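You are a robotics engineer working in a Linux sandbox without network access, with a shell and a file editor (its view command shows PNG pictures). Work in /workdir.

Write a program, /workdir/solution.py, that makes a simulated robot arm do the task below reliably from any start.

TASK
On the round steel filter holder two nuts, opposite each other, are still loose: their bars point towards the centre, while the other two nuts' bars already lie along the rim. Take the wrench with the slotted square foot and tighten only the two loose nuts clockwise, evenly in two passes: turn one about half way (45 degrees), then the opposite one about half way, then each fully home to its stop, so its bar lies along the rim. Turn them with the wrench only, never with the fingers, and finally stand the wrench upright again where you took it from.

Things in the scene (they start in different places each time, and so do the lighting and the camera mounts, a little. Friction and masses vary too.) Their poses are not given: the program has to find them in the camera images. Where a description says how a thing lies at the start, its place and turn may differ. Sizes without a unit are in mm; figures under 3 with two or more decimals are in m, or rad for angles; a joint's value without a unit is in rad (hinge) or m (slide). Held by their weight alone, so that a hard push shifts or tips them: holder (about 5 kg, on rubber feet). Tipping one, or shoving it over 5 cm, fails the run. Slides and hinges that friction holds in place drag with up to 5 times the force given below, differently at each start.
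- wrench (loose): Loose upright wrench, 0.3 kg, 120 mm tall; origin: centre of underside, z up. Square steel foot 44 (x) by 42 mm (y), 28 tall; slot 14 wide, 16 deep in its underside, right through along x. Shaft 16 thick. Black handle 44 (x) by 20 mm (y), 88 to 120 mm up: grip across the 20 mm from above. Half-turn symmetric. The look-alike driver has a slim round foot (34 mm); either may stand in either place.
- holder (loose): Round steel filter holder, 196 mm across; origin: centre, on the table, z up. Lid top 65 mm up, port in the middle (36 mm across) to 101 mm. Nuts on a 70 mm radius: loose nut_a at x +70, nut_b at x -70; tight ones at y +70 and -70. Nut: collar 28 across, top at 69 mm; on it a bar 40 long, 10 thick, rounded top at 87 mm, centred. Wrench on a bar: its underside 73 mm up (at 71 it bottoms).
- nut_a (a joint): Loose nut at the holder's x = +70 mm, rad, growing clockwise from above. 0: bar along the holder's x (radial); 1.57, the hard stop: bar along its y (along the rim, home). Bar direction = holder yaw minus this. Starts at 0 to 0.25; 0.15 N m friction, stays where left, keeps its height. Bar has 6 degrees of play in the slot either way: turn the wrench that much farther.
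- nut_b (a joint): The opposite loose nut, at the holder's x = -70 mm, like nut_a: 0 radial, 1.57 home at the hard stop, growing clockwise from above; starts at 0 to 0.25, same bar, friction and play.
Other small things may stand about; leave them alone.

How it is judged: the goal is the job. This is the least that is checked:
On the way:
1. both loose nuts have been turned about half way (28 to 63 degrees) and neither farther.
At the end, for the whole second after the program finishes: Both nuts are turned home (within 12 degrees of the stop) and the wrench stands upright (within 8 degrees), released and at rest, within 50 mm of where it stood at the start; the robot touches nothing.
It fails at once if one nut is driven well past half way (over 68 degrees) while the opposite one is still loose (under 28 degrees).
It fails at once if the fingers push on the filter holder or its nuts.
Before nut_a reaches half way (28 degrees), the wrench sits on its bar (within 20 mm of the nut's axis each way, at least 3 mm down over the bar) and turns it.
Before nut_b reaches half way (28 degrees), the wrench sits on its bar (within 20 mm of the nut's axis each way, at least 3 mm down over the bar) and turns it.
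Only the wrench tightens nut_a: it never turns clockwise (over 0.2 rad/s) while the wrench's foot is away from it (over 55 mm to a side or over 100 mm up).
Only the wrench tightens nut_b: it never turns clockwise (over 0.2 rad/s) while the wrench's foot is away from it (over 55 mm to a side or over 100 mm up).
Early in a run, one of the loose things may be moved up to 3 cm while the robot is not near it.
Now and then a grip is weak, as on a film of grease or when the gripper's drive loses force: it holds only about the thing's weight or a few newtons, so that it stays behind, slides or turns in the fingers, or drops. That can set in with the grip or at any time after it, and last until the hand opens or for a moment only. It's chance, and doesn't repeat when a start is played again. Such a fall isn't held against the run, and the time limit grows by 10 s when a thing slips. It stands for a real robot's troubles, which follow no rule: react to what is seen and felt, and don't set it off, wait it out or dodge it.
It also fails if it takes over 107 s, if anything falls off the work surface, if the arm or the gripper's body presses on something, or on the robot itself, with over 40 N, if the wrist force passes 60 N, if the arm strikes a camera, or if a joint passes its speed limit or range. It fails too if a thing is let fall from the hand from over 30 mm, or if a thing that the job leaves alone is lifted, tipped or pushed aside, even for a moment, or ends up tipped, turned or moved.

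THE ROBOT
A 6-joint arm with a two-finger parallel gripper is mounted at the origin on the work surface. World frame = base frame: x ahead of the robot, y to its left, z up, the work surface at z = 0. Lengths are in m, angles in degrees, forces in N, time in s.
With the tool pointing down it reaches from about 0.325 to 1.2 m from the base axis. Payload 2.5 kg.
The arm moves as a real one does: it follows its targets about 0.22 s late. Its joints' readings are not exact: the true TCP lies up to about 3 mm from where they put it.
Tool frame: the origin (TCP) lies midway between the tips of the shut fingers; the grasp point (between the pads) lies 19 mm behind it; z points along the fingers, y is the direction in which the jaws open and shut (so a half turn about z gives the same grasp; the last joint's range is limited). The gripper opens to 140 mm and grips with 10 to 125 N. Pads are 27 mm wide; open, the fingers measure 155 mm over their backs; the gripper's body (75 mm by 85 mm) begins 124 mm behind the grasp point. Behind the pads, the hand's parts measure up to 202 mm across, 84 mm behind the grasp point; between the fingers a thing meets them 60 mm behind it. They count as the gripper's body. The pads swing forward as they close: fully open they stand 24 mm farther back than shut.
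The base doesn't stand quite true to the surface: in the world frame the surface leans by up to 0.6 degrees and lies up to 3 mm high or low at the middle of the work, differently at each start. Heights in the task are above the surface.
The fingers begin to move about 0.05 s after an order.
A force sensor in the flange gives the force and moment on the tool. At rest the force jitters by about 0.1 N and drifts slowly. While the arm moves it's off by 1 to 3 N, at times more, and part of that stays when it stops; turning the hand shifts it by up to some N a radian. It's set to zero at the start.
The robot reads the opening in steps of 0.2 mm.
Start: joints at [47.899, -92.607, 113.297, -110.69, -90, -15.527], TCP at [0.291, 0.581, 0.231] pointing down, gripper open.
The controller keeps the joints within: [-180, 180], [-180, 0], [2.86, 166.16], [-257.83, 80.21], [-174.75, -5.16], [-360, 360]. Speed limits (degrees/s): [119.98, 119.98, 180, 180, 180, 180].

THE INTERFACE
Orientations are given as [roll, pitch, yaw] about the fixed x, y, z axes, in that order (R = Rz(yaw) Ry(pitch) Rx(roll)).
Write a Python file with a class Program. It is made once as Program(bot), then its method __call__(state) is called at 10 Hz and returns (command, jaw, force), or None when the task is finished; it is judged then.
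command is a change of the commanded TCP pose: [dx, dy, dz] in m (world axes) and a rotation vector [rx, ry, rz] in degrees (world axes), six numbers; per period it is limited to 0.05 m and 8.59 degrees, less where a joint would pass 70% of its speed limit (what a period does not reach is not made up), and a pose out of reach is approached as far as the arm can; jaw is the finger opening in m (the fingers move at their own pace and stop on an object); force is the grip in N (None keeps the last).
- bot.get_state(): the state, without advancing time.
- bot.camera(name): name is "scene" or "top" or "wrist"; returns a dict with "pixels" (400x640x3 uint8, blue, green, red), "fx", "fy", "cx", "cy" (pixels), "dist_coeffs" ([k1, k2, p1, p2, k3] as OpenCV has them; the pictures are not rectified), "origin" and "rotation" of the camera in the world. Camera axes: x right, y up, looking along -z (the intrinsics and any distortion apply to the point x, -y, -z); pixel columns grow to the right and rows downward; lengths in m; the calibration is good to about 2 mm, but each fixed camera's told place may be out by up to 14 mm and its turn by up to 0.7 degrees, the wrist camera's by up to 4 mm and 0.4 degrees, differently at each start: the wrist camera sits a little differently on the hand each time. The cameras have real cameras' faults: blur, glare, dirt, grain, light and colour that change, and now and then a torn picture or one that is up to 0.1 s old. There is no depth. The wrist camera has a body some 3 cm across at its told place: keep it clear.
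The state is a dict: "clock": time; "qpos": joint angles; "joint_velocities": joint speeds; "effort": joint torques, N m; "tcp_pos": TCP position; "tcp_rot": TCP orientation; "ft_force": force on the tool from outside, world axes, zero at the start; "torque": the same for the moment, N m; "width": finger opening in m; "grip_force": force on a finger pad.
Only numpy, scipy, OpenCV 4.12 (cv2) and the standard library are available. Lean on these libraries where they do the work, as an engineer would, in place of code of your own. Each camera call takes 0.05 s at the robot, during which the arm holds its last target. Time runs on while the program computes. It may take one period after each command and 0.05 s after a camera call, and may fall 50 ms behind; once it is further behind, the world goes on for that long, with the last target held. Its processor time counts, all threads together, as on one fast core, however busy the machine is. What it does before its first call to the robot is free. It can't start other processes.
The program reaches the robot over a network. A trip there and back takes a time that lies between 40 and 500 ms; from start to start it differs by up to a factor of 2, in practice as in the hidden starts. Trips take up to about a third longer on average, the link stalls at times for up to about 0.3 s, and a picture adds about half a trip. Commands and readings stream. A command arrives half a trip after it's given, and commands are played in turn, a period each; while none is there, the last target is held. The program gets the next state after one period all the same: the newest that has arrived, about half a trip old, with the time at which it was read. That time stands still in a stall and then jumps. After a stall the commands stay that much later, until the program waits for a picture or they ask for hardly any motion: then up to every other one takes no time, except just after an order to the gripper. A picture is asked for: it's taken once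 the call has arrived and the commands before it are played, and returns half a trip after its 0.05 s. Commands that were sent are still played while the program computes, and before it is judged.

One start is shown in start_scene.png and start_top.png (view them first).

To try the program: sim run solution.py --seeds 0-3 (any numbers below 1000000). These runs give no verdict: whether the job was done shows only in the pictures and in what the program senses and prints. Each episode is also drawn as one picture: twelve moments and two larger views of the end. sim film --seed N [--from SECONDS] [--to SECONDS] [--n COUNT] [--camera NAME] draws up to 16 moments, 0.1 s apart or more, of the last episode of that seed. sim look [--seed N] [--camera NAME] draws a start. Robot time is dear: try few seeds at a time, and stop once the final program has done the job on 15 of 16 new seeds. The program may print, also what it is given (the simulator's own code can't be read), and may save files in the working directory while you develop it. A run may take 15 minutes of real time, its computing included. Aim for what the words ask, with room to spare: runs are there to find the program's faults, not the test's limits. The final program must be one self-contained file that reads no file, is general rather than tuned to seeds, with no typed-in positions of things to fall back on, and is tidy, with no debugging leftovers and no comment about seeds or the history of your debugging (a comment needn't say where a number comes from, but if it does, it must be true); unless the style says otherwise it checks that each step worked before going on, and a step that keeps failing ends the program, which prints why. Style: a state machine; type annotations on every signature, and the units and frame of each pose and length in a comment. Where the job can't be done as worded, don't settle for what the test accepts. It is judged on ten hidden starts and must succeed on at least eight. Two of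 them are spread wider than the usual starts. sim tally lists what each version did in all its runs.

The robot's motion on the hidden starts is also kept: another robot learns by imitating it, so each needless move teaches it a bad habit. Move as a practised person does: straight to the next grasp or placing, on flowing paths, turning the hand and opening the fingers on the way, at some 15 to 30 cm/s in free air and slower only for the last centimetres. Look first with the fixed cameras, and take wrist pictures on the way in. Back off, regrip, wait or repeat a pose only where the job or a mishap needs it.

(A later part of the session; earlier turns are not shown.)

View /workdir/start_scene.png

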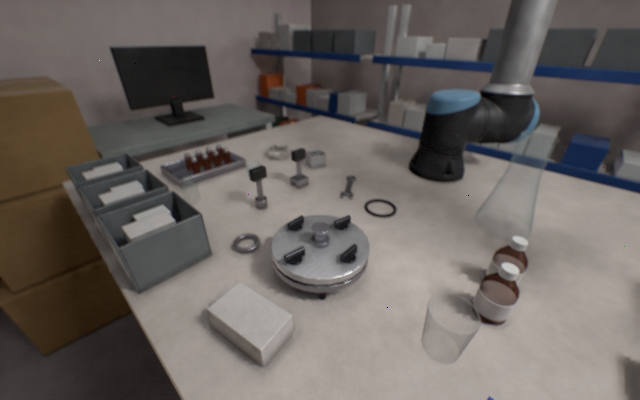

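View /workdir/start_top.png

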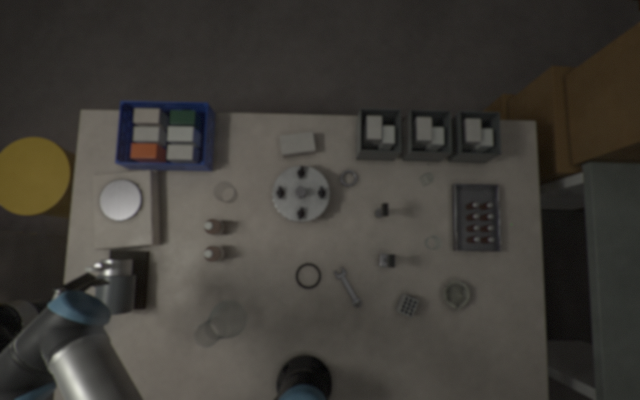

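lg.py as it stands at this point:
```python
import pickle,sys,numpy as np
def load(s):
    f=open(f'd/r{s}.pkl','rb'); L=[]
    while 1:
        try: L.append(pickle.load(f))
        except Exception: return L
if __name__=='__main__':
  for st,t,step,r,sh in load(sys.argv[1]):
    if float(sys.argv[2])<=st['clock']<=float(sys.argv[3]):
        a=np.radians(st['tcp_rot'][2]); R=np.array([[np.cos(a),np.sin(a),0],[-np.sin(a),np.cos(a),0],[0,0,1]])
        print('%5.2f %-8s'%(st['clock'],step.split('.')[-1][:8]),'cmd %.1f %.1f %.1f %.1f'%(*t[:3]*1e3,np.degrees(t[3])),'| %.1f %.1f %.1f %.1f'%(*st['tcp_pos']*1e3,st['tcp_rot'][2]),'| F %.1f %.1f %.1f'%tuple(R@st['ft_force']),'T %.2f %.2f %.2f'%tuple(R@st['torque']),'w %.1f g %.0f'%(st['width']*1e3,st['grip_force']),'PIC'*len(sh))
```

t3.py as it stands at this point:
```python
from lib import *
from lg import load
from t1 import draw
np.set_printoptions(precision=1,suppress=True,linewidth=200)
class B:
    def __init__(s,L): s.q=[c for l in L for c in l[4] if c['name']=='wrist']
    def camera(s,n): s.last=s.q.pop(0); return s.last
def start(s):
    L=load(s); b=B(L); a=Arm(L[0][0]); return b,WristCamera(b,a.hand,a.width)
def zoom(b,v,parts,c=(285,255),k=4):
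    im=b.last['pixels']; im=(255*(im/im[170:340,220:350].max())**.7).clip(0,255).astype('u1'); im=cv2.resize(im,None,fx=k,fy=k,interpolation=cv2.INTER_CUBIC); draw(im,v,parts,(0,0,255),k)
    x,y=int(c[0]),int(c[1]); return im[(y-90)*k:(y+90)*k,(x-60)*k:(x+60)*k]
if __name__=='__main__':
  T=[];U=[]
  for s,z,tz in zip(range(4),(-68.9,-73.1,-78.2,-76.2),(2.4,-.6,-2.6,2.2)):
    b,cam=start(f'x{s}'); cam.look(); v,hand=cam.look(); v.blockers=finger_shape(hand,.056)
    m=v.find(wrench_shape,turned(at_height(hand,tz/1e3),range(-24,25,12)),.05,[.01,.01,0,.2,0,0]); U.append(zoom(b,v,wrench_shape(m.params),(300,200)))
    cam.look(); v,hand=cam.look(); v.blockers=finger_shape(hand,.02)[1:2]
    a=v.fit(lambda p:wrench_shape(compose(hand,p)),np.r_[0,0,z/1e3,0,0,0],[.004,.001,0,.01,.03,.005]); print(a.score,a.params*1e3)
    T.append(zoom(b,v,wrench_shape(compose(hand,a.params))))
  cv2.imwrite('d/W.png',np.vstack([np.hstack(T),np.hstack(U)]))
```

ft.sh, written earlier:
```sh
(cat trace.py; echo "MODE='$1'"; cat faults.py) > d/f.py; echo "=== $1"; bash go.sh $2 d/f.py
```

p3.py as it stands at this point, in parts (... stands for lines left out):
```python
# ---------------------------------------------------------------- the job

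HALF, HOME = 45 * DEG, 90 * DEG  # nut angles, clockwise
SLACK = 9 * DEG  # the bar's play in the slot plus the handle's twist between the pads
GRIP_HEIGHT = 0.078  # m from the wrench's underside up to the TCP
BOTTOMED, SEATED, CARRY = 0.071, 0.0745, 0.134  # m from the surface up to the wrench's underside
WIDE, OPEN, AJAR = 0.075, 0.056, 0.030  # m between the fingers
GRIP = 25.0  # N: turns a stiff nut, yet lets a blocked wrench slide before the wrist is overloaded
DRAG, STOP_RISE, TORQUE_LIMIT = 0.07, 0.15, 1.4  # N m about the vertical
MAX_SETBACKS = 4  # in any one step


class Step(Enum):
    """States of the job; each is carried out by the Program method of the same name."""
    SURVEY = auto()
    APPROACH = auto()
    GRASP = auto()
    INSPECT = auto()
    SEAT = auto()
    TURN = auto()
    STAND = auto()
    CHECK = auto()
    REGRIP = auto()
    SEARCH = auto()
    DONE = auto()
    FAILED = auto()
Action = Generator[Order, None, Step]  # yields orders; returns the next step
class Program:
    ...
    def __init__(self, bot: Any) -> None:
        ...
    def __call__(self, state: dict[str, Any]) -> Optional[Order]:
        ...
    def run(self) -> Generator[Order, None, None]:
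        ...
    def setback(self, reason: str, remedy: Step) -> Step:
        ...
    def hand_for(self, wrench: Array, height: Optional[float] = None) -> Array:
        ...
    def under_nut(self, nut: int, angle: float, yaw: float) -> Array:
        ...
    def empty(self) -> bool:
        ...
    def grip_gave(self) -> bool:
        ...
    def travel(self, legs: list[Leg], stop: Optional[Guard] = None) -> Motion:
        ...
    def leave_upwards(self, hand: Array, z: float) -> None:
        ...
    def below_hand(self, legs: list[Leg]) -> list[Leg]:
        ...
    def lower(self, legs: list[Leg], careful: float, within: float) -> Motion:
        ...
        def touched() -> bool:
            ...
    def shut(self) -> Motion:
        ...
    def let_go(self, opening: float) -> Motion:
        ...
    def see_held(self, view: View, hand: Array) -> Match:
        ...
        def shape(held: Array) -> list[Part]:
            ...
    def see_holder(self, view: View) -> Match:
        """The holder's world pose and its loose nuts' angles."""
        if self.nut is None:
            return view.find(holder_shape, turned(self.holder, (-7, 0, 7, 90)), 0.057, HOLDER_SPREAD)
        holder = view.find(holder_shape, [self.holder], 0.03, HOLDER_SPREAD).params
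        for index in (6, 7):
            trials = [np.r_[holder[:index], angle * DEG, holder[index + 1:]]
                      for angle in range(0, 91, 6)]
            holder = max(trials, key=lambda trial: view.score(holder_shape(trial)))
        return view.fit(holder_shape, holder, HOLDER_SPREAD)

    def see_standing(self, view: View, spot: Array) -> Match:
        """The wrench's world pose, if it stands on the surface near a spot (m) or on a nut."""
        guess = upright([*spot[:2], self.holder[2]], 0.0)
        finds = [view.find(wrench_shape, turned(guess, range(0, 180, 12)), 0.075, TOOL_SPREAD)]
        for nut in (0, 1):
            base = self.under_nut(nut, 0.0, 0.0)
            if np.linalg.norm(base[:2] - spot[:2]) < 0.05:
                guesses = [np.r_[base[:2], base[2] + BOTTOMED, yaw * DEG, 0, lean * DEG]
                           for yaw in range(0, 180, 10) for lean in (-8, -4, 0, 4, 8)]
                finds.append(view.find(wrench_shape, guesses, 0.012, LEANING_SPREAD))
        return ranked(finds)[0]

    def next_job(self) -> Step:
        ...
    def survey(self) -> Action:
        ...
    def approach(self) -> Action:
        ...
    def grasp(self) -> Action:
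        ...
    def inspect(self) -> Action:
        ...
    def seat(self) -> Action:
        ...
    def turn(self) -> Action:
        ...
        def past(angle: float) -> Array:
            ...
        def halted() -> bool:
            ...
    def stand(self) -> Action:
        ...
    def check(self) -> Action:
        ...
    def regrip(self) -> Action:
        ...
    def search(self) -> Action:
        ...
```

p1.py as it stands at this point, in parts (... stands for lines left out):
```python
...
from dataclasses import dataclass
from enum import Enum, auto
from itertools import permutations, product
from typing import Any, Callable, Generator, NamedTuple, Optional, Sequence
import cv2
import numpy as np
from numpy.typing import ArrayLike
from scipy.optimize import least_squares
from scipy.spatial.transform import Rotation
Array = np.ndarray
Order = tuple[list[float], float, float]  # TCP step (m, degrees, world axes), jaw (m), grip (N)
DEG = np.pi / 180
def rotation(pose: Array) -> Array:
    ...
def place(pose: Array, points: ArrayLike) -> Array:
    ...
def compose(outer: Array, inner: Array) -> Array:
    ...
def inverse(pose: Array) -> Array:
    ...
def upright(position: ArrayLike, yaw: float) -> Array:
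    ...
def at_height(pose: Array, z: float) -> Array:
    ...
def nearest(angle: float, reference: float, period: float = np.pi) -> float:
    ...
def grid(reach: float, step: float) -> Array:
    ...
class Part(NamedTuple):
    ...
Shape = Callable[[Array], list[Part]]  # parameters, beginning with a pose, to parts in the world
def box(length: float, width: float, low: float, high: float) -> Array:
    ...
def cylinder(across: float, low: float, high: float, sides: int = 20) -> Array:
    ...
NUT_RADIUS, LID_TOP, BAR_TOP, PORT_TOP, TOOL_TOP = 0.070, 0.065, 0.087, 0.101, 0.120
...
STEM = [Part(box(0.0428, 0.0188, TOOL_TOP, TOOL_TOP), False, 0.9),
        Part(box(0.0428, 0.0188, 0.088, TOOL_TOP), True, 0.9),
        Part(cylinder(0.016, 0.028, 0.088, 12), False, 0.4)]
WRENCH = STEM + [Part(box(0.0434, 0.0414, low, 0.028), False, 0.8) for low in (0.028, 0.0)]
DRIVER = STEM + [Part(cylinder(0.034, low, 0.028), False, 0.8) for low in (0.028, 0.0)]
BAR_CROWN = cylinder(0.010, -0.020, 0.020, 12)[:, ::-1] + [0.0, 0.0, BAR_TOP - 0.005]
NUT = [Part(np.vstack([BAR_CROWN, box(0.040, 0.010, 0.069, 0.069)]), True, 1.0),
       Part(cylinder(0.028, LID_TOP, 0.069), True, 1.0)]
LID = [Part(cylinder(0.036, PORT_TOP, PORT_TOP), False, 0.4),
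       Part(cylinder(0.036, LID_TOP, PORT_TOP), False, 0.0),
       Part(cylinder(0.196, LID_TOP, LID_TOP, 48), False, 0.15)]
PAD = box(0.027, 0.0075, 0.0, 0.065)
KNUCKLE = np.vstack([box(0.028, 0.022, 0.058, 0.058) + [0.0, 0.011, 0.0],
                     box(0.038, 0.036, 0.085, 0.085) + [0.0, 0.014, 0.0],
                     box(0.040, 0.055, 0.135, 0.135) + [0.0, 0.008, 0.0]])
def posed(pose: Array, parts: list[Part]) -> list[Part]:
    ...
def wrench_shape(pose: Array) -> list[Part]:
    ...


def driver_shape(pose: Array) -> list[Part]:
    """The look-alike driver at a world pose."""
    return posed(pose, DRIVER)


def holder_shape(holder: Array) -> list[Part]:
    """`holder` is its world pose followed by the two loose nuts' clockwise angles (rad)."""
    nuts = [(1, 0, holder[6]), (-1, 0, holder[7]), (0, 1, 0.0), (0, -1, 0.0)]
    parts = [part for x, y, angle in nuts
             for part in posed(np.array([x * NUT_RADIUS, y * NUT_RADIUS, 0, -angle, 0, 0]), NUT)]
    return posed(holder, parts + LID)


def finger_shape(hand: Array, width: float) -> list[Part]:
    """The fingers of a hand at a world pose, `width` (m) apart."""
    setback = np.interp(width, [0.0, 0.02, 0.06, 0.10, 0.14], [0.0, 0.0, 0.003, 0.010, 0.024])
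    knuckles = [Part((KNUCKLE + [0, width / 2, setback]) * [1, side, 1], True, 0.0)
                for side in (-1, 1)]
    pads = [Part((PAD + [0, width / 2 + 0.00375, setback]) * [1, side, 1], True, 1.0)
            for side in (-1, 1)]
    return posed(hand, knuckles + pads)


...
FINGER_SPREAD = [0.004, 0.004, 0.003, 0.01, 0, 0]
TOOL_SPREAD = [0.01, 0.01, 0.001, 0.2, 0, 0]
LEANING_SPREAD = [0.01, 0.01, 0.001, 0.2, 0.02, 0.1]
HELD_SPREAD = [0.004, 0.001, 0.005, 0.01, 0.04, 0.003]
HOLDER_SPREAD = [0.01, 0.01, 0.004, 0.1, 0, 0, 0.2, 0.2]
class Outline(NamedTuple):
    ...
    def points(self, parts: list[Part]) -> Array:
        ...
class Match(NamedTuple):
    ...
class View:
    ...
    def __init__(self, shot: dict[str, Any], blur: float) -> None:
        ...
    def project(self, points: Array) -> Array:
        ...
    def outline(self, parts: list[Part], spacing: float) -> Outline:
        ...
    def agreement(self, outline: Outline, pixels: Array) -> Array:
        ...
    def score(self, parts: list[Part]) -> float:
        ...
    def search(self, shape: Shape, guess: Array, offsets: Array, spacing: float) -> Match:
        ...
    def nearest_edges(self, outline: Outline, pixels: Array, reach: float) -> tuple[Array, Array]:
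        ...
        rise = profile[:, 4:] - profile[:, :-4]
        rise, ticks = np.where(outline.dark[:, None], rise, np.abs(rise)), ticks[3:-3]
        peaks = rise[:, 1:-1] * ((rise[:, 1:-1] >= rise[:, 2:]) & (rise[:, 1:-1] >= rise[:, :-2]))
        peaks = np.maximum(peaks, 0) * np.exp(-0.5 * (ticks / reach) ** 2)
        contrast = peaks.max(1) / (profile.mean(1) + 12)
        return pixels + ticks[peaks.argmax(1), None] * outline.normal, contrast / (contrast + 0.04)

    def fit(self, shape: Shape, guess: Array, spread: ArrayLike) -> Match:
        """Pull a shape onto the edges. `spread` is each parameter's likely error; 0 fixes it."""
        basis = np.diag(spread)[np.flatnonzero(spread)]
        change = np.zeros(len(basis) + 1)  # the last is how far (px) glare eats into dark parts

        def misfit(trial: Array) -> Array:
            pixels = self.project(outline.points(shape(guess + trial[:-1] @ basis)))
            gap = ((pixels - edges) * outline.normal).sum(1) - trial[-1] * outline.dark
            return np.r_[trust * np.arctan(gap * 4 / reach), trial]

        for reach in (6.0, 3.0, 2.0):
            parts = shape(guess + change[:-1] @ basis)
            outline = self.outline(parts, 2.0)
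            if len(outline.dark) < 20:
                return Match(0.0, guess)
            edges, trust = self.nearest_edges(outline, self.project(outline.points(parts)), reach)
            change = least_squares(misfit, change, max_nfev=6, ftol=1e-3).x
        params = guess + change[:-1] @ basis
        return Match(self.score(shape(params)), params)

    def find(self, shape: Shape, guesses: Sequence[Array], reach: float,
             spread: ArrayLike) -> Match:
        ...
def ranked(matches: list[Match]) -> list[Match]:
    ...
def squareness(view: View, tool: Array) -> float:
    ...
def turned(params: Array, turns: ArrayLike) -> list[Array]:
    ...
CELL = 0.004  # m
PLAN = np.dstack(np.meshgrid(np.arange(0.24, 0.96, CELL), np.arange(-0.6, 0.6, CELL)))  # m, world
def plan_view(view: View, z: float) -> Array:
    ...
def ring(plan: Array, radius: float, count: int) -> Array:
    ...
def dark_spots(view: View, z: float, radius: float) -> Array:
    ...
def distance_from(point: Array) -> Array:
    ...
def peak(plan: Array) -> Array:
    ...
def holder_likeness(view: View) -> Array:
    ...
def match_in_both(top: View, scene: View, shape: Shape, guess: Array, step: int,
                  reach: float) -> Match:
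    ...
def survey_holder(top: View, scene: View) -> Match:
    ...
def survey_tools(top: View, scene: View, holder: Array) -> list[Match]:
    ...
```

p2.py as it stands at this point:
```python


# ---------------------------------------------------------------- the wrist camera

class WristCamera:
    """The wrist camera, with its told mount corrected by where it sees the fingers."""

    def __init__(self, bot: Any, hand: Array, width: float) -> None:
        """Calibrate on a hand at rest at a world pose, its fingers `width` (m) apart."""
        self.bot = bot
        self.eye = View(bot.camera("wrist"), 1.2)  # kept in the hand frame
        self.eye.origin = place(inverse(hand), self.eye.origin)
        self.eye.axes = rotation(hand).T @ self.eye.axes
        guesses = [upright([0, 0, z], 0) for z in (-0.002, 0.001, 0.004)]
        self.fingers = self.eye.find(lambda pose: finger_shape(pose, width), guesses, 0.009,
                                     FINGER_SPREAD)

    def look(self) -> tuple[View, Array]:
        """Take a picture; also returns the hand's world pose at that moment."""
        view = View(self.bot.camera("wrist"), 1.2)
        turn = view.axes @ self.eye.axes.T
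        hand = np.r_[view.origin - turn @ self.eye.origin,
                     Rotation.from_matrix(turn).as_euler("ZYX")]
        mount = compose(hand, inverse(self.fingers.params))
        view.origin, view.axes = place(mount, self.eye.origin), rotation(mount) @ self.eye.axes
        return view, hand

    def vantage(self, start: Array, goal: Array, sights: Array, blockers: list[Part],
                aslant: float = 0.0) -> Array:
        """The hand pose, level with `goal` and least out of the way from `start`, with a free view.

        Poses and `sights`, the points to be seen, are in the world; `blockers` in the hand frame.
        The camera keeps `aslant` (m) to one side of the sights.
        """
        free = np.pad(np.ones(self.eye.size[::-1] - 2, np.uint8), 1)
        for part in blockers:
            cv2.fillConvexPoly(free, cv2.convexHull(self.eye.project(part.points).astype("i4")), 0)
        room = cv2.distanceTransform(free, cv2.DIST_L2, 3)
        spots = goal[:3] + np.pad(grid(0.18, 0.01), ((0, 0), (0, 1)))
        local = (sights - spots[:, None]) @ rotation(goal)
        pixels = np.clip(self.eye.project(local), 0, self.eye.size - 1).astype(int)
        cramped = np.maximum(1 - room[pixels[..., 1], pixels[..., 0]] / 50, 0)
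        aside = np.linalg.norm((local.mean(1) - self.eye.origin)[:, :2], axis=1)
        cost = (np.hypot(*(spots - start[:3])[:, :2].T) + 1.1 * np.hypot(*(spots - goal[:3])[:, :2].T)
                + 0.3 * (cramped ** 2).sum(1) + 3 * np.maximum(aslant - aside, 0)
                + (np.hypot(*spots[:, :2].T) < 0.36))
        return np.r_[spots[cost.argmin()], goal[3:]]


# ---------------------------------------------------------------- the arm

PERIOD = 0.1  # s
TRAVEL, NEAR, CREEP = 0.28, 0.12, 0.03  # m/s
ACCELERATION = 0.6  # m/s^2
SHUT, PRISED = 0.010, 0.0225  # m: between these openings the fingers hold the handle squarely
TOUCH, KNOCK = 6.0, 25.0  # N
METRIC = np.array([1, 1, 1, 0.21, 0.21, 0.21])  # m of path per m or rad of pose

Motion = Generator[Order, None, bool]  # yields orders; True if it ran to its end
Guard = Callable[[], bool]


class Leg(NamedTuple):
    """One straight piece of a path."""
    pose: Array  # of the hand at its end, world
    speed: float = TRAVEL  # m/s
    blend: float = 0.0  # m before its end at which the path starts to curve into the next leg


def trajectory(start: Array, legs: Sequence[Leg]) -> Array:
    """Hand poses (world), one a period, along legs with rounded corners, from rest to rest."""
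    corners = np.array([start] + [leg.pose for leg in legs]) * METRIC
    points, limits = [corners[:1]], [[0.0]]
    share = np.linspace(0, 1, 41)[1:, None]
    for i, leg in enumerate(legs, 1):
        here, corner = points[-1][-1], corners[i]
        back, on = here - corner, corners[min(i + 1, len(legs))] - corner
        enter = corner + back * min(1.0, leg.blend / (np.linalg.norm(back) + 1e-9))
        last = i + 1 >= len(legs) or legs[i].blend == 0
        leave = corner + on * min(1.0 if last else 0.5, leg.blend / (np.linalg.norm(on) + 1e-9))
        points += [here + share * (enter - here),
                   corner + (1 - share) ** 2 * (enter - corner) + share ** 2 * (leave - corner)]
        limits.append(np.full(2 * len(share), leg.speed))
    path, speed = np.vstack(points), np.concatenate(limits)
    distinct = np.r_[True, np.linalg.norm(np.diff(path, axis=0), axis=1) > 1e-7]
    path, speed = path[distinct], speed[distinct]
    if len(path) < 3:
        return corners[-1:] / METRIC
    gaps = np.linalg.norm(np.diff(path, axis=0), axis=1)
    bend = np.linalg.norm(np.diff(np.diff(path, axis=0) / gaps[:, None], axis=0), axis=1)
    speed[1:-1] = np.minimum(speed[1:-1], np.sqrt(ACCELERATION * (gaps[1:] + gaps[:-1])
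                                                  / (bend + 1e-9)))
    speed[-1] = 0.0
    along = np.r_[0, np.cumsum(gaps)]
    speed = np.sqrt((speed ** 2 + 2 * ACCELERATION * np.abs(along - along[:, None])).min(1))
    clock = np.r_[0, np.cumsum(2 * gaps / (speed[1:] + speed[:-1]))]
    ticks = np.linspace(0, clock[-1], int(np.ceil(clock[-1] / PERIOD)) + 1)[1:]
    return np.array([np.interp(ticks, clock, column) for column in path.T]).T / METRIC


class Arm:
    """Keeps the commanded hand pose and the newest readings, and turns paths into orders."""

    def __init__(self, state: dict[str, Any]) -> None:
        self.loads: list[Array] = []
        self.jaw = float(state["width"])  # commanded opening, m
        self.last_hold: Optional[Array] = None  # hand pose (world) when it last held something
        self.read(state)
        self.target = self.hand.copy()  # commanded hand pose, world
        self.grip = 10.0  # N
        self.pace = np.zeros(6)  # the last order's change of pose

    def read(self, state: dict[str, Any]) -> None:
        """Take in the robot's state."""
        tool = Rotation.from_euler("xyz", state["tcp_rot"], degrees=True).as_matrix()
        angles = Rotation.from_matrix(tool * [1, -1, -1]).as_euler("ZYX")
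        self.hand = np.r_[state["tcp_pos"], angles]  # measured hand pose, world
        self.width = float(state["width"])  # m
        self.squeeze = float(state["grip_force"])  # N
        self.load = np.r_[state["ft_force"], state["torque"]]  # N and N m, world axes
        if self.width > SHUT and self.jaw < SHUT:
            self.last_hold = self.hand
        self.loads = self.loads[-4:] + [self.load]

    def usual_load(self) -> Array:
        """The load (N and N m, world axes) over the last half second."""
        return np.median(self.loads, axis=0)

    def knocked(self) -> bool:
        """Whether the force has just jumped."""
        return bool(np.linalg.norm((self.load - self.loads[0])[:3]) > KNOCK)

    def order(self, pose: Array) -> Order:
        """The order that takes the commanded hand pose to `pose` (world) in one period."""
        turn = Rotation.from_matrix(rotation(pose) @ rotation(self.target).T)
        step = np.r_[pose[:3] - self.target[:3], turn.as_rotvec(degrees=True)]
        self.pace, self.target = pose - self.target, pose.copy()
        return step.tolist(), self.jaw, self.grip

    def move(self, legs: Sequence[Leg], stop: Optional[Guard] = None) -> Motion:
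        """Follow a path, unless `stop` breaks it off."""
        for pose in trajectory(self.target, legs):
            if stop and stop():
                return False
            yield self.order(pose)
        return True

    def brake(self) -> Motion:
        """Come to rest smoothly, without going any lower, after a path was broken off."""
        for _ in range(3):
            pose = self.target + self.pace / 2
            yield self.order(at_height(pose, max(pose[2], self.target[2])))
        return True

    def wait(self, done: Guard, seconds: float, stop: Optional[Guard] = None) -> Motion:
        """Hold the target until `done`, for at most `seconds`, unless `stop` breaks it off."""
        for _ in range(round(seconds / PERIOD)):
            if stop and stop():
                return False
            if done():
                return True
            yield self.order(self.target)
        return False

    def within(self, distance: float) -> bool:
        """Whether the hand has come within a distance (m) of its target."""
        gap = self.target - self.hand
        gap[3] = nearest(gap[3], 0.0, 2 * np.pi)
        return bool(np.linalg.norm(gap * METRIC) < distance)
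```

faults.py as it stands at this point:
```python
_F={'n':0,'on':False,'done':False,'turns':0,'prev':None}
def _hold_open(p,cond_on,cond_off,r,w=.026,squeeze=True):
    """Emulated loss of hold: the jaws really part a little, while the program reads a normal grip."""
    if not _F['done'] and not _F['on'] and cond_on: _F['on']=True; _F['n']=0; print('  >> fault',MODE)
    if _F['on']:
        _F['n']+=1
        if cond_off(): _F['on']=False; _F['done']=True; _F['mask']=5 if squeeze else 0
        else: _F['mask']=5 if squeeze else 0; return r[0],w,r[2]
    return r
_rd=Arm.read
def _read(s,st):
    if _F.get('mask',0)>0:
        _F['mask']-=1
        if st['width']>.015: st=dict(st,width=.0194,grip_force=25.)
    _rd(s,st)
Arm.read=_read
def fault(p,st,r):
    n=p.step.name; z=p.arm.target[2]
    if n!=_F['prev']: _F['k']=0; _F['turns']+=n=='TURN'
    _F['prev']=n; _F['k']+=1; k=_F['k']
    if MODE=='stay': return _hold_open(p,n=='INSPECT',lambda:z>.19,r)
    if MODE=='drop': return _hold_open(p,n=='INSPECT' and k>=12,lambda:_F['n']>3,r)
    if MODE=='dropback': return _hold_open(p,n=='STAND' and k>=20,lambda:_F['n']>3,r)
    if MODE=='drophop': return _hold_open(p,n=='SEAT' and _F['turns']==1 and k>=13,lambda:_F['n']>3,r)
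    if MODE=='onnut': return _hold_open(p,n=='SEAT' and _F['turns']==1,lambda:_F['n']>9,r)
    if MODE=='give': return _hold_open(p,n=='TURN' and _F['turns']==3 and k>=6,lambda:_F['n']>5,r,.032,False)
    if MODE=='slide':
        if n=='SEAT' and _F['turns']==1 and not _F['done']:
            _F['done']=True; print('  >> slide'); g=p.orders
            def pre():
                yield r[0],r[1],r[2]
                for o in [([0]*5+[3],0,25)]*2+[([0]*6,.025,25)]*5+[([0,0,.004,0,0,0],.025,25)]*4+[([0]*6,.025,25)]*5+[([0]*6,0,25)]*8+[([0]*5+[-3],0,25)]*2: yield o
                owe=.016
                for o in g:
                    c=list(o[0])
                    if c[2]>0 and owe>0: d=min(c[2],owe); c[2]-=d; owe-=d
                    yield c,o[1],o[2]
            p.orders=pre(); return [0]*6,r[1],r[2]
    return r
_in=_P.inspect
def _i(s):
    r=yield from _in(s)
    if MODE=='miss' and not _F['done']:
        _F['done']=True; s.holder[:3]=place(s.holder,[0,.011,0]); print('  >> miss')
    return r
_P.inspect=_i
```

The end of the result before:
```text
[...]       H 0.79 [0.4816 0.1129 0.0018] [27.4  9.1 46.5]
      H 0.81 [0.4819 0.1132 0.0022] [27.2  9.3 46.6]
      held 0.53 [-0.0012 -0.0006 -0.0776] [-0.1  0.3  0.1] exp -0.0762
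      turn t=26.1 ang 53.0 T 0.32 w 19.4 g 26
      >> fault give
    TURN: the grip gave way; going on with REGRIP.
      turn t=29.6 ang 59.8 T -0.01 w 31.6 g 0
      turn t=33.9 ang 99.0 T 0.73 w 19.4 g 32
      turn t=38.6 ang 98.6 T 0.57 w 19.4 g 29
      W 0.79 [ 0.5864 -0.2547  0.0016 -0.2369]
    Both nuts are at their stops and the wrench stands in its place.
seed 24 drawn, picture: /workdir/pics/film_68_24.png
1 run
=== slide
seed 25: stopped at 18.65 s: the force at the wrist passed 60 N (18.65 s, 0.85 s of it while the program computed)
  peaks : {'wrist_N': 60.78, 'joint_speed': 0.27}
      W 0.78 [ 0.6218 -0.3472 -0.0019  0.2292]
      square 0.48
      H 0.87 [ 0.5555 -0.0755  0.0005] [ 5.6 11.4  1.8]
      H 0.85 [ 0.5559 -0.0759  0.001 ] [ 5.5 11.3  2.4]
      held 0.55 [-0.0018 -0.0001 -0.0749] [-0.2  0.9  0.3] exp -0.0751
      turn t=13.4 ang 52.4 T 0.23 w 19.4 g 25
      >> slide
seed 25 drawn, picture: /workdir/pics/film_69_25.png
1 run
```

```bash
cd /workdir; python3 lg.py 20 10.5 12; python3 lg.py 25 17.8 19; python3 lg.py 24 15.8 17.5; python3 - <<'E'
from lg import *
import cv2
g=lambda s:[c['pixels'] for l in load(s) for c in l[4] if c['name']=='wrist']
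a=g(24);b=g(22);c=g(23)
cv2.imwrite('d/W.png',np.vstack([np.hstack([a[2],a[4],a[7]]),np.hstack([b[2],b[4],c[4]])]))
E
for s in 22 23 24; do cp d/r$s.pkl d/rz$s.pkl; done
```

View /workdir/d/W.png

```text
10.53 SEAT     cmd 522.5 -81.4 185.2 13.9 | 542.9 -145.6 211.3 7.2 | F 6.4 -4.4 -4.0 T -0.23 -0.09 0.13 w 19.4 g 26 
10.63 SEAT     cmd 522.0 -79.9 173.7 14.1 | 538.0 -129.7 210.6 8.8 | F 4.1 -1.6 -2.7 T -0.09 -0.07 0.12 w 19.4 g 26 
10.72 SEAT     cmd 522.0 -79.9 167.8 14.1 | 533.2 -113.9 208.0 10.5 | F 4.7 -2.2 -1.6 T 0.08 -0.04 0.12 w 19.4 g 26 
10.82 SEAT     cmd 522.0 -79.9 164.9 14.1 | 528.6 -99.2 200.7 12.0 | F 4.9 -0.8 -2.4 T 0.16 -0.04 0.12 w 19.4 g 26 
10.93 SEAT     cmd 522.0 -79.9 161.9 14.1 | 525.1 -88.9 189.3 13.1 | F 5.1 -0.7 -3.3 T 0.13 -0.04 0.12 w 19.4 g 26 
11.03 SEAT     cmd 522.0 -79.9 158.9 14.1 | 523.3 -83.9 179.5 13.7 | F 4.9 -2.8 -4.2 T 0.05 -0.03 0.11 w 19.4 g 26 
11.12 SEAT     cmd 522.0 -79.9 156.0 14.1 | 522.5 -81.7 172.9 13.9 | F 4.1 -2.0 -3.2 T -0.00 -0.03 0.11 w 19.4 g 26 
11.22 SEAT     cmd 522.0 -79.9 153.0 14.1 | 522.0 -80.5 167.7 14.0 | F 4.4 -1.6 -2.6 T -0.02 -0.04 0.11 w 19.4 g 26 
11.33 SEAT     cmd 522.0 -79.9 150.8 14.1 | 521.8 -80.0 163.5 14.1 | F 4.7 -1.6 -2.4 T -0.05 -0.05 0.11 w 19.4 g 26 
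11.43 SEAT     cmd 522.0 -79.9 162.9 14.1 | 523.1 -80.5 161.9 14.1 | F -1.4 4.7 40.0 T 2.82 2.40 0.07 w 19.4 g 30 
17.82 SEAT     cmd 627.5 -69.3 167.7 -5.8 | 590.6 -73.7 208.8 -14.7 | F 0.4 0.7 -1.1 T 0.00 -0.12 -0.01 w 18.9 g 28 
17.93 SEAT     cmd 627.5 -69.3 164.7 -5.8 | 607.3 -71.9 202.4 -10.7 | F 0.1 0.2 -1.1 T 0.01 -0.18 -0.01 w 18.9 g 28 
18.02 SEAT     cmd 627.5 -69.3 161.7 -5.8 | 617.3 -70.7 192.3 -8.3 | F 0.8 1.4 -1.5 T -0.00 -0.17 0.00 w 18.9 g 28 
18.12 SEAT     cmd 627.5 -69.3 158.7 -5.8 | 622.6 -70.0 181.9 -7.0 | F 0.1 0.6 -1.4 T -0.01 -0.11 0.01 w 18.9 g 28 
18.23 SEAT     cmd 627.5 -69.3 155.7 -5.8 | 625.1 -69.6 174.0 -6.4 | F -0.4 1.8 -2.4 T -0.04 -0.07 -0.02 w 18.9 g 28 
18.32 SEAT     cmd 627.5 -69.3 152.8 -5.8 | 626.3 -69.4 168.8 -6.1 | F 0.3 0.8 -1.6 T -0.04 -0.04 -0.01 w 18.9 g 28 
18.43 SEAT     cmd 627.5 -69.3 165.6 -5.8 | 627.1 -69.4 164.6 -5.9 | F -3.3 1.5 21.8 T 0.63 1.12 -0.02 w 18.9 g 31 
18.52 SEAT     cmd 627.5 -69.3 165.6 -5.8 | 629.0 -70.0 163.6 -5.9 | F -6.0 2.9 42.7 T 0.85 2.20 -0.04 w 18.9 g 33 
15.87 SEAT     cmd 542.0 145.3 167.7 10.9 | 523.3 134.8 205.7 6.6 | F 2.9 1.4 -2.4 T 0.08 -0.21 -0.05 w 19.4 g 25 
15.97 SEAT     cmd 542.0 145.3 164.7 10.9 | 532.6 139.9 195.7 8.7 | F 2.2 1.4 -3.1 T 0.08 -0.19 -0.06 w 19.4 g 25 
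16.06 SEAT     cmd 542.0 145.3 161.8 10.9 | 537.2 142.6 186.1 9.8 | F 1.8 1.8 -3.7 T 0.06 -0.13 -0.06 w 19.4 g 25 
16.17 SEAT     cmd 542.0 145.3 158.9 10.9 | 539.8 144.2 177.4 10.5 | F 0.8 1.1 -4.1 T 0.04 -0.08 -0.05 w 19.4 g 25 
16.27 SEAT     cmd 542.0 145.3 156.0 10.9 | 540.9 144.8 171.9 10.7 | F 1.5 2.0 -4.0 T 0.02 -0.06 -0.05 w 19.4 g 25 
16.37 SEAT     cmd 542.0 145.3 169.1 10.9 | 541.8 145.0 168.1 10.8 | F -0.9 0.4 11.1 T -0.77 0.98 0.09 w 19.4 g 27 
16.47 SEAT     cmd 542.0 145.3 169.1 10.9 | 543.0 145.1 165.9 10.9 | F 1.0 0.5 17.7 T -0.41 0.53 0.36 w 19.4 g 29 
16.57 SEAT     cmd 542.0 145.3 169.1 10.9 | 543.4 145.1 162.9 10.9 | F 1.3 -1.5 2.7 T -0.99 -0.17 0.32 w 19.4 g 27 
16.67 SEAT     cmd 542.0 145.3 169.1 10.9 | 542.1 145.1 160.5 10.9 | F 3.4 -1.7 -6.4 T -1.45 -1.13 0.29 w 19.4 g 26 
16.77 SEAT     cmd 542.0 145.3 169.1 10.9 | 541.7 145.0 163.3 10.9 | F 1.0 -2.0 -5.0 T -1.63 -0.04 0.17 w 19.4 g 25 
16.86 SEAT     cmd 542.0 145.3 169.1 10.9 | 541.9 145.1 166.1 10.9 | F 1.9 -0.1 -2.9 T -0.89 -0.04 -0.03 w 19.4 g 25 
16.96 INSPECT  cmd 542.0 145.3 171.7 10.9 | 541.9 145.2 167.6 10.9 | F 1.2 1.5 -2.9 T -0.21 -0.01 -0.06 w 19.4 g 26 PIC
17.47 INSPECT  cmd 542.0 145.3 179.4 10.9 | 541.7 145.3 168.8 10.9 | F 1.5 1.7 -3.8 T 0.01 -0.04 -0.05 w 19.4 g 26
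```

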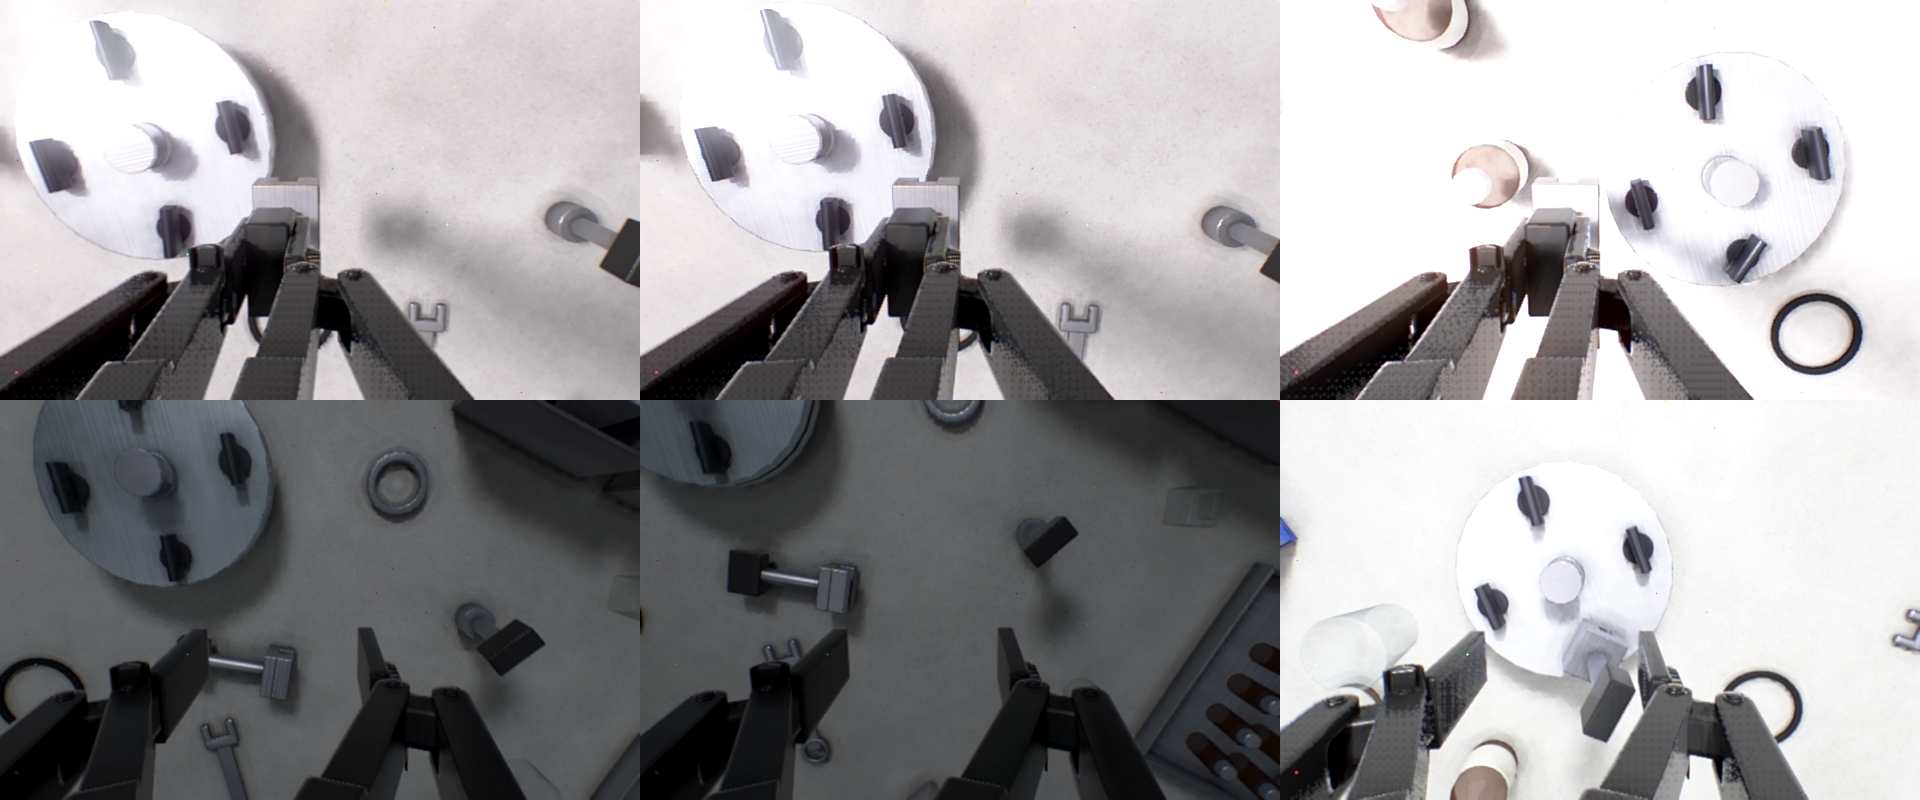

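```bash
cd /workdir; export OMP_NUM_THREADS=1 OPENBLAS_NUM_THREADS=1; sim tally | cut -c1-220; python3 - <<'E'
from lg import *
for s in range(18):
    g=[l[0]['grip_force'] for l in load(s) if l[2][5:] in('INSPECT','SEAT','TURN')]; print(s,round(min(g)),end='; ')
s=open('p3.py').read()
a=s.index("        if self.nut is None:\n            return view.find"); b=s.index("    def see_standing")
s=s[:a]+'''        first = self.nut is None
        guesses = turned(self.holder, (-7, 0, 7, 90) if first else (0,))
        holder = view.find(holder_shape, guesses, 0.057, HOLDER_SPREAD).params
        for nut in (0, 1):
            trials = [np.r_[holder[:6 + nut], angle * DEG, holder[7 + nut:]]
                      for angle in range(0, 16 if first else 91, 3)]
            holder = max(trials, key=lambda trial: view.score(nut_shape(trial, nut)))
        score, holder = view.fit(holder_shape, holder, HOLDER_SPREAD, (2.5, 2.0))
        return Match(min(score, *(view.score(nut_shape(holder, nut)) for nut in (0, 1))), holder)

'''+s[b:]
s=s.replace("and its loose nuts' angles.\"\"\"","and its loose nuts' angles, scored by the least clear of them.\"\"\"")
open('p3.py','w').write(s)
s=open('p1.py').read()
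s=s.replace("def fit(self, shape: Shape, guess: Array, spread: ArrayLike) -> Match:","def fit(self, shape: Shape, guess: Array, spread: ArrayLike,\n            reaches: Sequence[float] = (6.0, 3.0, 2.0)) -> Match:")
s=s.replace("for reach in (6.0, 3.0, 2.0):","for reach in reaches:")
s=s.replace("Pull a shape onto the edges. `spread` is each parameter's likely error; 0 fixes it.","Pull a shape onto the edges that lie within each of the reaches (px) in turn.")
a=s.index("def holder_shape"); b=s.index("def finger_shape")
s=s[:a]+'''def nut_shape(holder: Array, nut: int) -> list[Part]:
    """One nut of a holder (see holder_shape): 0 and 1 are the loose ones, 2 and 3 the tight."""
    x, y, angle = [(1, 0, holder[6]), (-1, 0, holder[7]), (0, 1, 0.0), (0, -1, 0.0)][nut]
    centre = place(holder, [x * NUT_RADIUS, y * NUT_RADIUS, 0.0])
    return posed(upright(centre, holder[3] - angle), NUT)


def holder_shape(holder: Array) -> list[Part]:
    """`holder` is its world pose followed by the two loose nuts' clockwise angles (rad)."""
    return [part for nut in range(4) for part in nut_shape(holder, nut)] + posed(holder, LID)


'''+s[b:]
open('p1.py','w').write(s)
E
cat p1.py p2.py p3.py > lib.py; cat > t6.py <<'E'
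from t3 import *
import time
for s in ['z24']+list(range(18)):
    L=load(s); b,cam=start(s); sh=L[0][4]; p=Program.__new__(Program); p.nut=None
    p.holder=survey_holder(View(sh[0],.8),View(sh[1],.8)).params; o=[]
    b.q=[c for c in b.q if c['st']['width']<.03][:3]
    while b.q:
        t=time.process_time(); v,hand=cam.look(); v.blockers=finger_shape(hand,.02)+wrench_shape(compose(hand,np.r_[0,0,-.078,0,0,0])); m=p.see_holder(v)
        o.append('%s %.2f %.2f (%.2fs)'%(m.params[6:]/DEG,*[v.score(nut_shape(m.params,n)) for n in (0,1)],time.process_time()-t))
        if s=='z24': print([round(v.score(nut_shape(np.r_[m.params[:6],a*DEG,0],0)),2) for a in range(-6,22,3)])
    print(s,*o)
E
python3 t6.py
```

```text
versions 1-1: 2 runs
version 2, grab.py: 30 runs, on seeds 0-29; peak wrist force 0 N, highest fall 0 mm, largest shift of a thing to be left alone 0 mm
version 3, ex.py: 8 runs, on seeds 0-3,5-8; peak wrist force 2 N, highest fall 0 mm, largest shift of a thing to be left alone 0 mm
version 4, dev.py: 1 runs, on seeds 0; peak wrist force 9 N, highest fall 0 mm, largest shift of a thing to be left alone 4 mm
version 5, dev.py: 4 runs, on seeds 0-3; peak wrist force 22 N, highest fall 0 mm, largest shift of a thing to be left alone 4 mm
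version 6, dev.py: 6 runs, on seeds 0-5; peak wrist force 9 N, highest fall 0 mm, largest shift of a thing to be left alone 5 mm
version 7, dev.py: 12 runs, on seeds 6-17; peak wrist force 14 N, highest fall 0 mm, largest shift of a thing to be left alone 6 mm
version 8, dev.py: 1 runs, on seeds 20; peak wrist force 62 N, highest fall 0 mm, largest shift of a thing to be left alone 286 mm
version 9, dev.py: 1 runs, on seeds 21; peak wrist force 6 N, highest fall 0 mm, largest shift of a thing to be left alone 4 mm
version 10, dev.py: 1 runs, on seeds 22; peak wrist force 9 N, highest fall 104 mm, largest shift of a thing to be left alone 227 mm
version 11, dev.py: 1 runs, on seeds 23; peak wrist force 26 N, highest fall 2 mm, largest shift of a thing to be left alone 1 mm
version 12, dev.py: 1 runs, on seeds 24; peak wrist force 38 N, highest fall 0 mm, largest shift of a thing to be left alone 2 mm
version 13, dev.py: 1 runs, on seeds 25; peak wrist force 61 N, highest fall 0 mm, largest shift of a thing to be left alone 286 mm
The program as it stands hasn't run.
0 25; 1 27; 2 26; 3 27; 4 24; 5 25; 6 24; 7 25; 8 25; 9 25; 10 18; 11 28; 12 25; 13 28; 14 24; 15 27; 16 27; 17 25; [0.72, 0.79, 0.79, 0.74, 0.66, 0.62, 0.57, 0.55, 0.51, 0.49]
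[0.68, 0.79, 0.82, 0.79, 0.68, 0.59, 0.57, 0.57, 0.54, 0.53]
[0.65, 0.78, 0.83, 0.8, 0.68, 0.58, 0.58, 0.59, 0.57, 0.53]
z24 [ 0.1 12.9] 0.78 0.75 (0.14s) [ 1.  11.4] 0.81 0.75 (0.13s) [-0.5 11.3] 0.83 0.76 (0.13s)
0 [11.2  0.8] 0.76 0.86 (0.08s) [10.9  0.6] 0.80 0.86 (0.08s)
1 [11.6  4.4] 0.81 0.84 (0.08s) [11.2  4.4] 0.82 0.74 (0.08s)
2 [6.  9.5] 0.73 0.80 (0.09s) [5.7 9.7] 0.82 0.82 (0.08s)
3 [ 7.9 11.2] 0.88 0.68 (0.09s) [ 8.3 10.5] 0.88 0.76 (0.07s)
4 [13.2 11.3] 0.89 0.85 (0.07s) [13.6 11.3] 0.91 0.87 (0.08s)
5 [12.7 13.9] 0.84 0.86 (0.14s) [13. 14.] 0.81 0.87 (0.09s)
6 [11.4 14.2] 0.89 0.87 (0.09s) [11.9 14.4] 0.84 0.87 (0.09s)
7 [7.  6.7] 0.78 0.88 (0.09s) [7.1 6.6] 0.85 0.87 (0.09s)
8 [ 2.5 11.5] 0.93 0.88 (0.08s) [ 2.6 11.8] 0.91 0.79 (0.07s)
9 [12.4 13.9] 0.74 0.76 (0.07s) [11.8 14.5] 0.82 0.74 (0.07s)
10 [11.8 11.1] 0.79 0.86 (0.07s) [11.8 11.2] 0.89 0.88 (0.12s)
11 [2.  4.3] 0.87 0.92 (0.07s) [1.8 3.8] 0.84 0.94 (0.07s)
12 [6.5 3.3] 0.74 0.93 (0.12s) [6.1 3.5] 0.83 0.94 (0.10s)
13 [ 7.1 12.1] 0.86 0.78 (0.08s) [ 6.5 11.9] 0.85 0.87 (0.08s)
14 [10.4  5.1] 0.84 0.85 (0.08s) [10.6  5.9] 0.91 0.84 (0.07s)
15 [ 0.2 13.5] 0.80 0.90 (0.08s) [ 0.1 13.6] 0.89 0.92 (0.07s)
16 [ 9.9 13.5] 0.91 0.93 (0.07s) [10.  13.9] 0.91 0.93 (0.08s)
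17 [11.7 14.4] 0.80 0.85 (0.08s) [11.9 14.4] 0.87 0.79 (0.07s)
```

```bash
cd /workdir; python3 lg.py 10 0 99 | grep -B1 -A1 'g 18'; sed -i 's/^GRIP = 25.0/GRIP = 14.0/' p3.py; sed -i 's/0.28, 0.12, 0.03 /0.28, 0.12, 0.018 /' p2.py; sed -i 's/,25)/,GRIP)/g; s/grip_force=25\./grip_force=GRIP/' faults.py; sed -i 's#CREEP / 3#CREEP / 2#' p3.py; bash ft.sh miss 20;  python3 lg.py 20 11.2 12.3; bash ft.sh slide 25; bash ft.sh miss 16
```

```text
 7.26 GRASP    cmd 580.1 -274.9 78.7 10.5 | 580.1 -274.8 79.3 10.5 | F 1.7 0.9 -0.1 T -0.03 0.04 0.01 w 44.1 g 0 
 7.36 INSPECT  cmd 580.1 -274.9 81.6 10.5 | 580.1 -274.8 79.0 10.5 | F -0.2 1.3 8.1 T -0.48 0.45 -0.05 w 19.4 g 18 
 7.46 INSPECT  cmd 580.1 -274.9 90.1 10.5 | 580.2 -275.0 79.0 10.5 | F 0.8 2.0 4.2 T 0.27 0.28 0.01 w 19.4 g 27 
=== miss
seed 20: ran (43.28 s, 1.28 s of it while the program computed)
  peaks : {'wrist_N': 44.76, 'joint_speed': 0.33}
      W 0.85 [ 0.4469 -0.3443 -0.0016  0.432 ]
      square 0.48
      H 0.76 [ 0.5917 -0.0715  0.0005] [15.   1.2  0.6]
      H 0.77 [ 0.5916 -0.0717  0.0003] [14.9 18.2  0.9]
      held 0.50 [-0.0008  0.0009 -0.0769] [-0.3  0.4  0.4] exp -0.0760
      >> miss
      held 0.52 [-0.0027  0.     -0.0797] [0.2 0.9 0.3] exp -0.0760
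    SEAT: the slot did not go over the bar; going on with INSPECT.
      H 0.79 [ 0.5932 -0.0714  0.0014] [15.1  2.6  0.2]
      H 0.81 [ 0.5934 -0.0717  0.0015] [14.9  0.9  0.5]
      held 0.53 [-0.0008 -0.0005 -0.0687] [-0.3  1.4  0.3] exp -0.0760
      turn t=21.1 ang 52.5 T 0.44 w 19.5 g 17
      turn t=25.8 ang 52.5 T 0.53 w 19.5 g 18
      turn t=30.4 ang 98.1 T 0.62 w 19.5 g 19
      turn t=35.6 ang 99.0 T 0.84 w 19.5 g 23
      W 0.88 [ 0.4453 -0.3435  0.0003 -2.709 ]
    Both nuts are at their stops and the wrench stands in its place.
seed 20 drawn, picture: /workdir/pics/film_70_20.png
1 run
11.24 SEAT     cmd 521.9 -79.8 159.4 14.1 | 521.9 -80.5 169.1 14.0 | F 4.6 -2.1 -2.9 T -0.03 -0.05 0.11 w 19.5 g 17 
11.33 SEAT     cmd 521.9 -79.8 157.6 14.1 | 521.7 -80.0 166.3 14.1 | F 4.8 -1.7 -2.5 T -0.05 -0.05 0.12 w 19.5 g 17 
11.44 SEAT     cmd 521.9 -79.8 155.8 14.1 | 521.6 -79.8 163.9 14.1 | F 5.0 -2.9 -3.4 T -0.05 -0.05 0.11 w 19.5 g 17 
11.54 SEAT     cmd 521.9 -79.8 163.6 14.1 | 522.1 -80.0 162.6 14.1 | F 1.5 0.2 17.8 T 0.98 1.33 0.10 w 19.5 g 20 
11.64 SEAT     cmd 521.9 -79.8 163.6 14.1 | 523.1 -80.4 162.0 14.1 | F 0.1 5.0 34.9 T 2.46 1.75 0.09 w 19.5 g 21 
11.74 SEAT     cmd 521.9 -79.8 163.6 14.1 | 524.0 -80.6 161.4 14.1 | F 1.4 7.4 45.7 T 3.62 1.30 0.11 w 19.5 g 23 
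11.84 SEAT     cmd 521.9 -79.8 163.6 14.1 | 523.9 -80.6 161.7 14.1 | F 4.5 1.2 23.7 T 1.03 -0.18 0.10 w 19.5 g 20 
11.93 SEAT     cmd 521.9 -79.8 163.6 14.1 | 523.0 -80.2 162.2 14.1 | F 6.8 -2.4 4.1 T -0.47 -0.97 0.11 w 19.5 g 19 
12.03 INSPECT  cmd 521.9 -79.8 166.2 14.1 | 522.1 -79.9 162.6 14.1 | F 4.8 -2.8 -1.1 T -0.15 -0.22 0.12 w 19.5 g 18 PIC
=== slide
seed 25: ran (41.73 s, 0.97 s of it while the program computed)
  peaks : {'wrist_N': 39.28, 'joint_speed': 0.28}
      W 0.78 [ 0.6218 -0.3472 -0.0019  0.2276]
      square 0.46
      H 0.87 [ 0.5554 -0.0754  0.0003] [ 5.6 11.6  1.9]
      H 0.85 [ 0.5559 -0.0759  0.001 ] [ 5.5 11.2  2.2]
      held 0.54 [-0.0017 -0.0001 -0.0743] [-0.3  0.9  0.3] exp -0.0750
      turn t=13.8 ang 53.2 T 0.21 w 19.5 g 17
      >> slide
      held 0.51 [-0.0069 -0.0001 -0.0926] [-0.2  2.9  0.1] exp -0.0750
    SEAT: the wrench has slid in the fingers; going on with SEAT.
      turn t=24.6 ang 52.4 T 0.74 w 19.5 g 22
      turn t=29.3 ang 97.5 T 0.40 w 19.5 g 18
      turn t=34.6 ang 99.9 T 0.97 w 19.5 g 26
      W 0.81 [ 0.6252 -0.3472 -0.0001 -2.9191]
    Both nuts are at their stops and the wrench stands in its place.
seed 25 drawn, picture: /workdir/pics/film_71_25.png
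1 run
=== miss
seed 16: ran (45.23 s, 1.23 s of it while the program computed)
  peaks : {'wrist_N': 42.55, 'joint_speed': 0.29}
      W 0.85 [ 0.5522 -0.2618 -0.0002  0.2471]
      square 0.57
      H 0.85 [0.6178 0.0525 0.0014] [ 0.3  9.9 13.3]
      H 0.85 [0.618  0.0523 0.0016] [ 0.1 10.  13.5]
      held 0.52 [-0.0021  0.0008 -0.0789] [0.2 0.5 0.1] exp -0.0762
      >> miss
      held 0.50 [-0.0051  0.0008 -0.0775] [0.2 1.9 0.1] exp -0.0762
    SEAT: the slot did not go over the bar; going on with INSPECT.
      H 0.79 [0.6203 0.0527 0.0029] [ 0.3  9.9 13.3]
      H 0.82 [0.6204 0.0524 0.003 ] [ 0.2 10.1 13.6]
      held 0.54 [-0.0046  0.0007 -0.0778] [-0.1  1.  -0.1] exp -0.0762
      turn t=22.4 ang 52.7 T 0.73 w 19.5 g 21
      turn t=27.0 ang 52.7 T 0.67 w 19.5 g 20
      turn t=32.0 ang 99.9 T 1.14 w 19.5 g 27
      turn t=37.3 ang 99.6 T 1.05 w 19.5 g 26
      W 0.85 [ 0.5519 -0.2605  0.0017 -2.872 ]
    Both nuts are at their stops and the wrench stands in its place.
seed 16 drawn, picture: /workdir/pics/film_72_16.png
1 run
```

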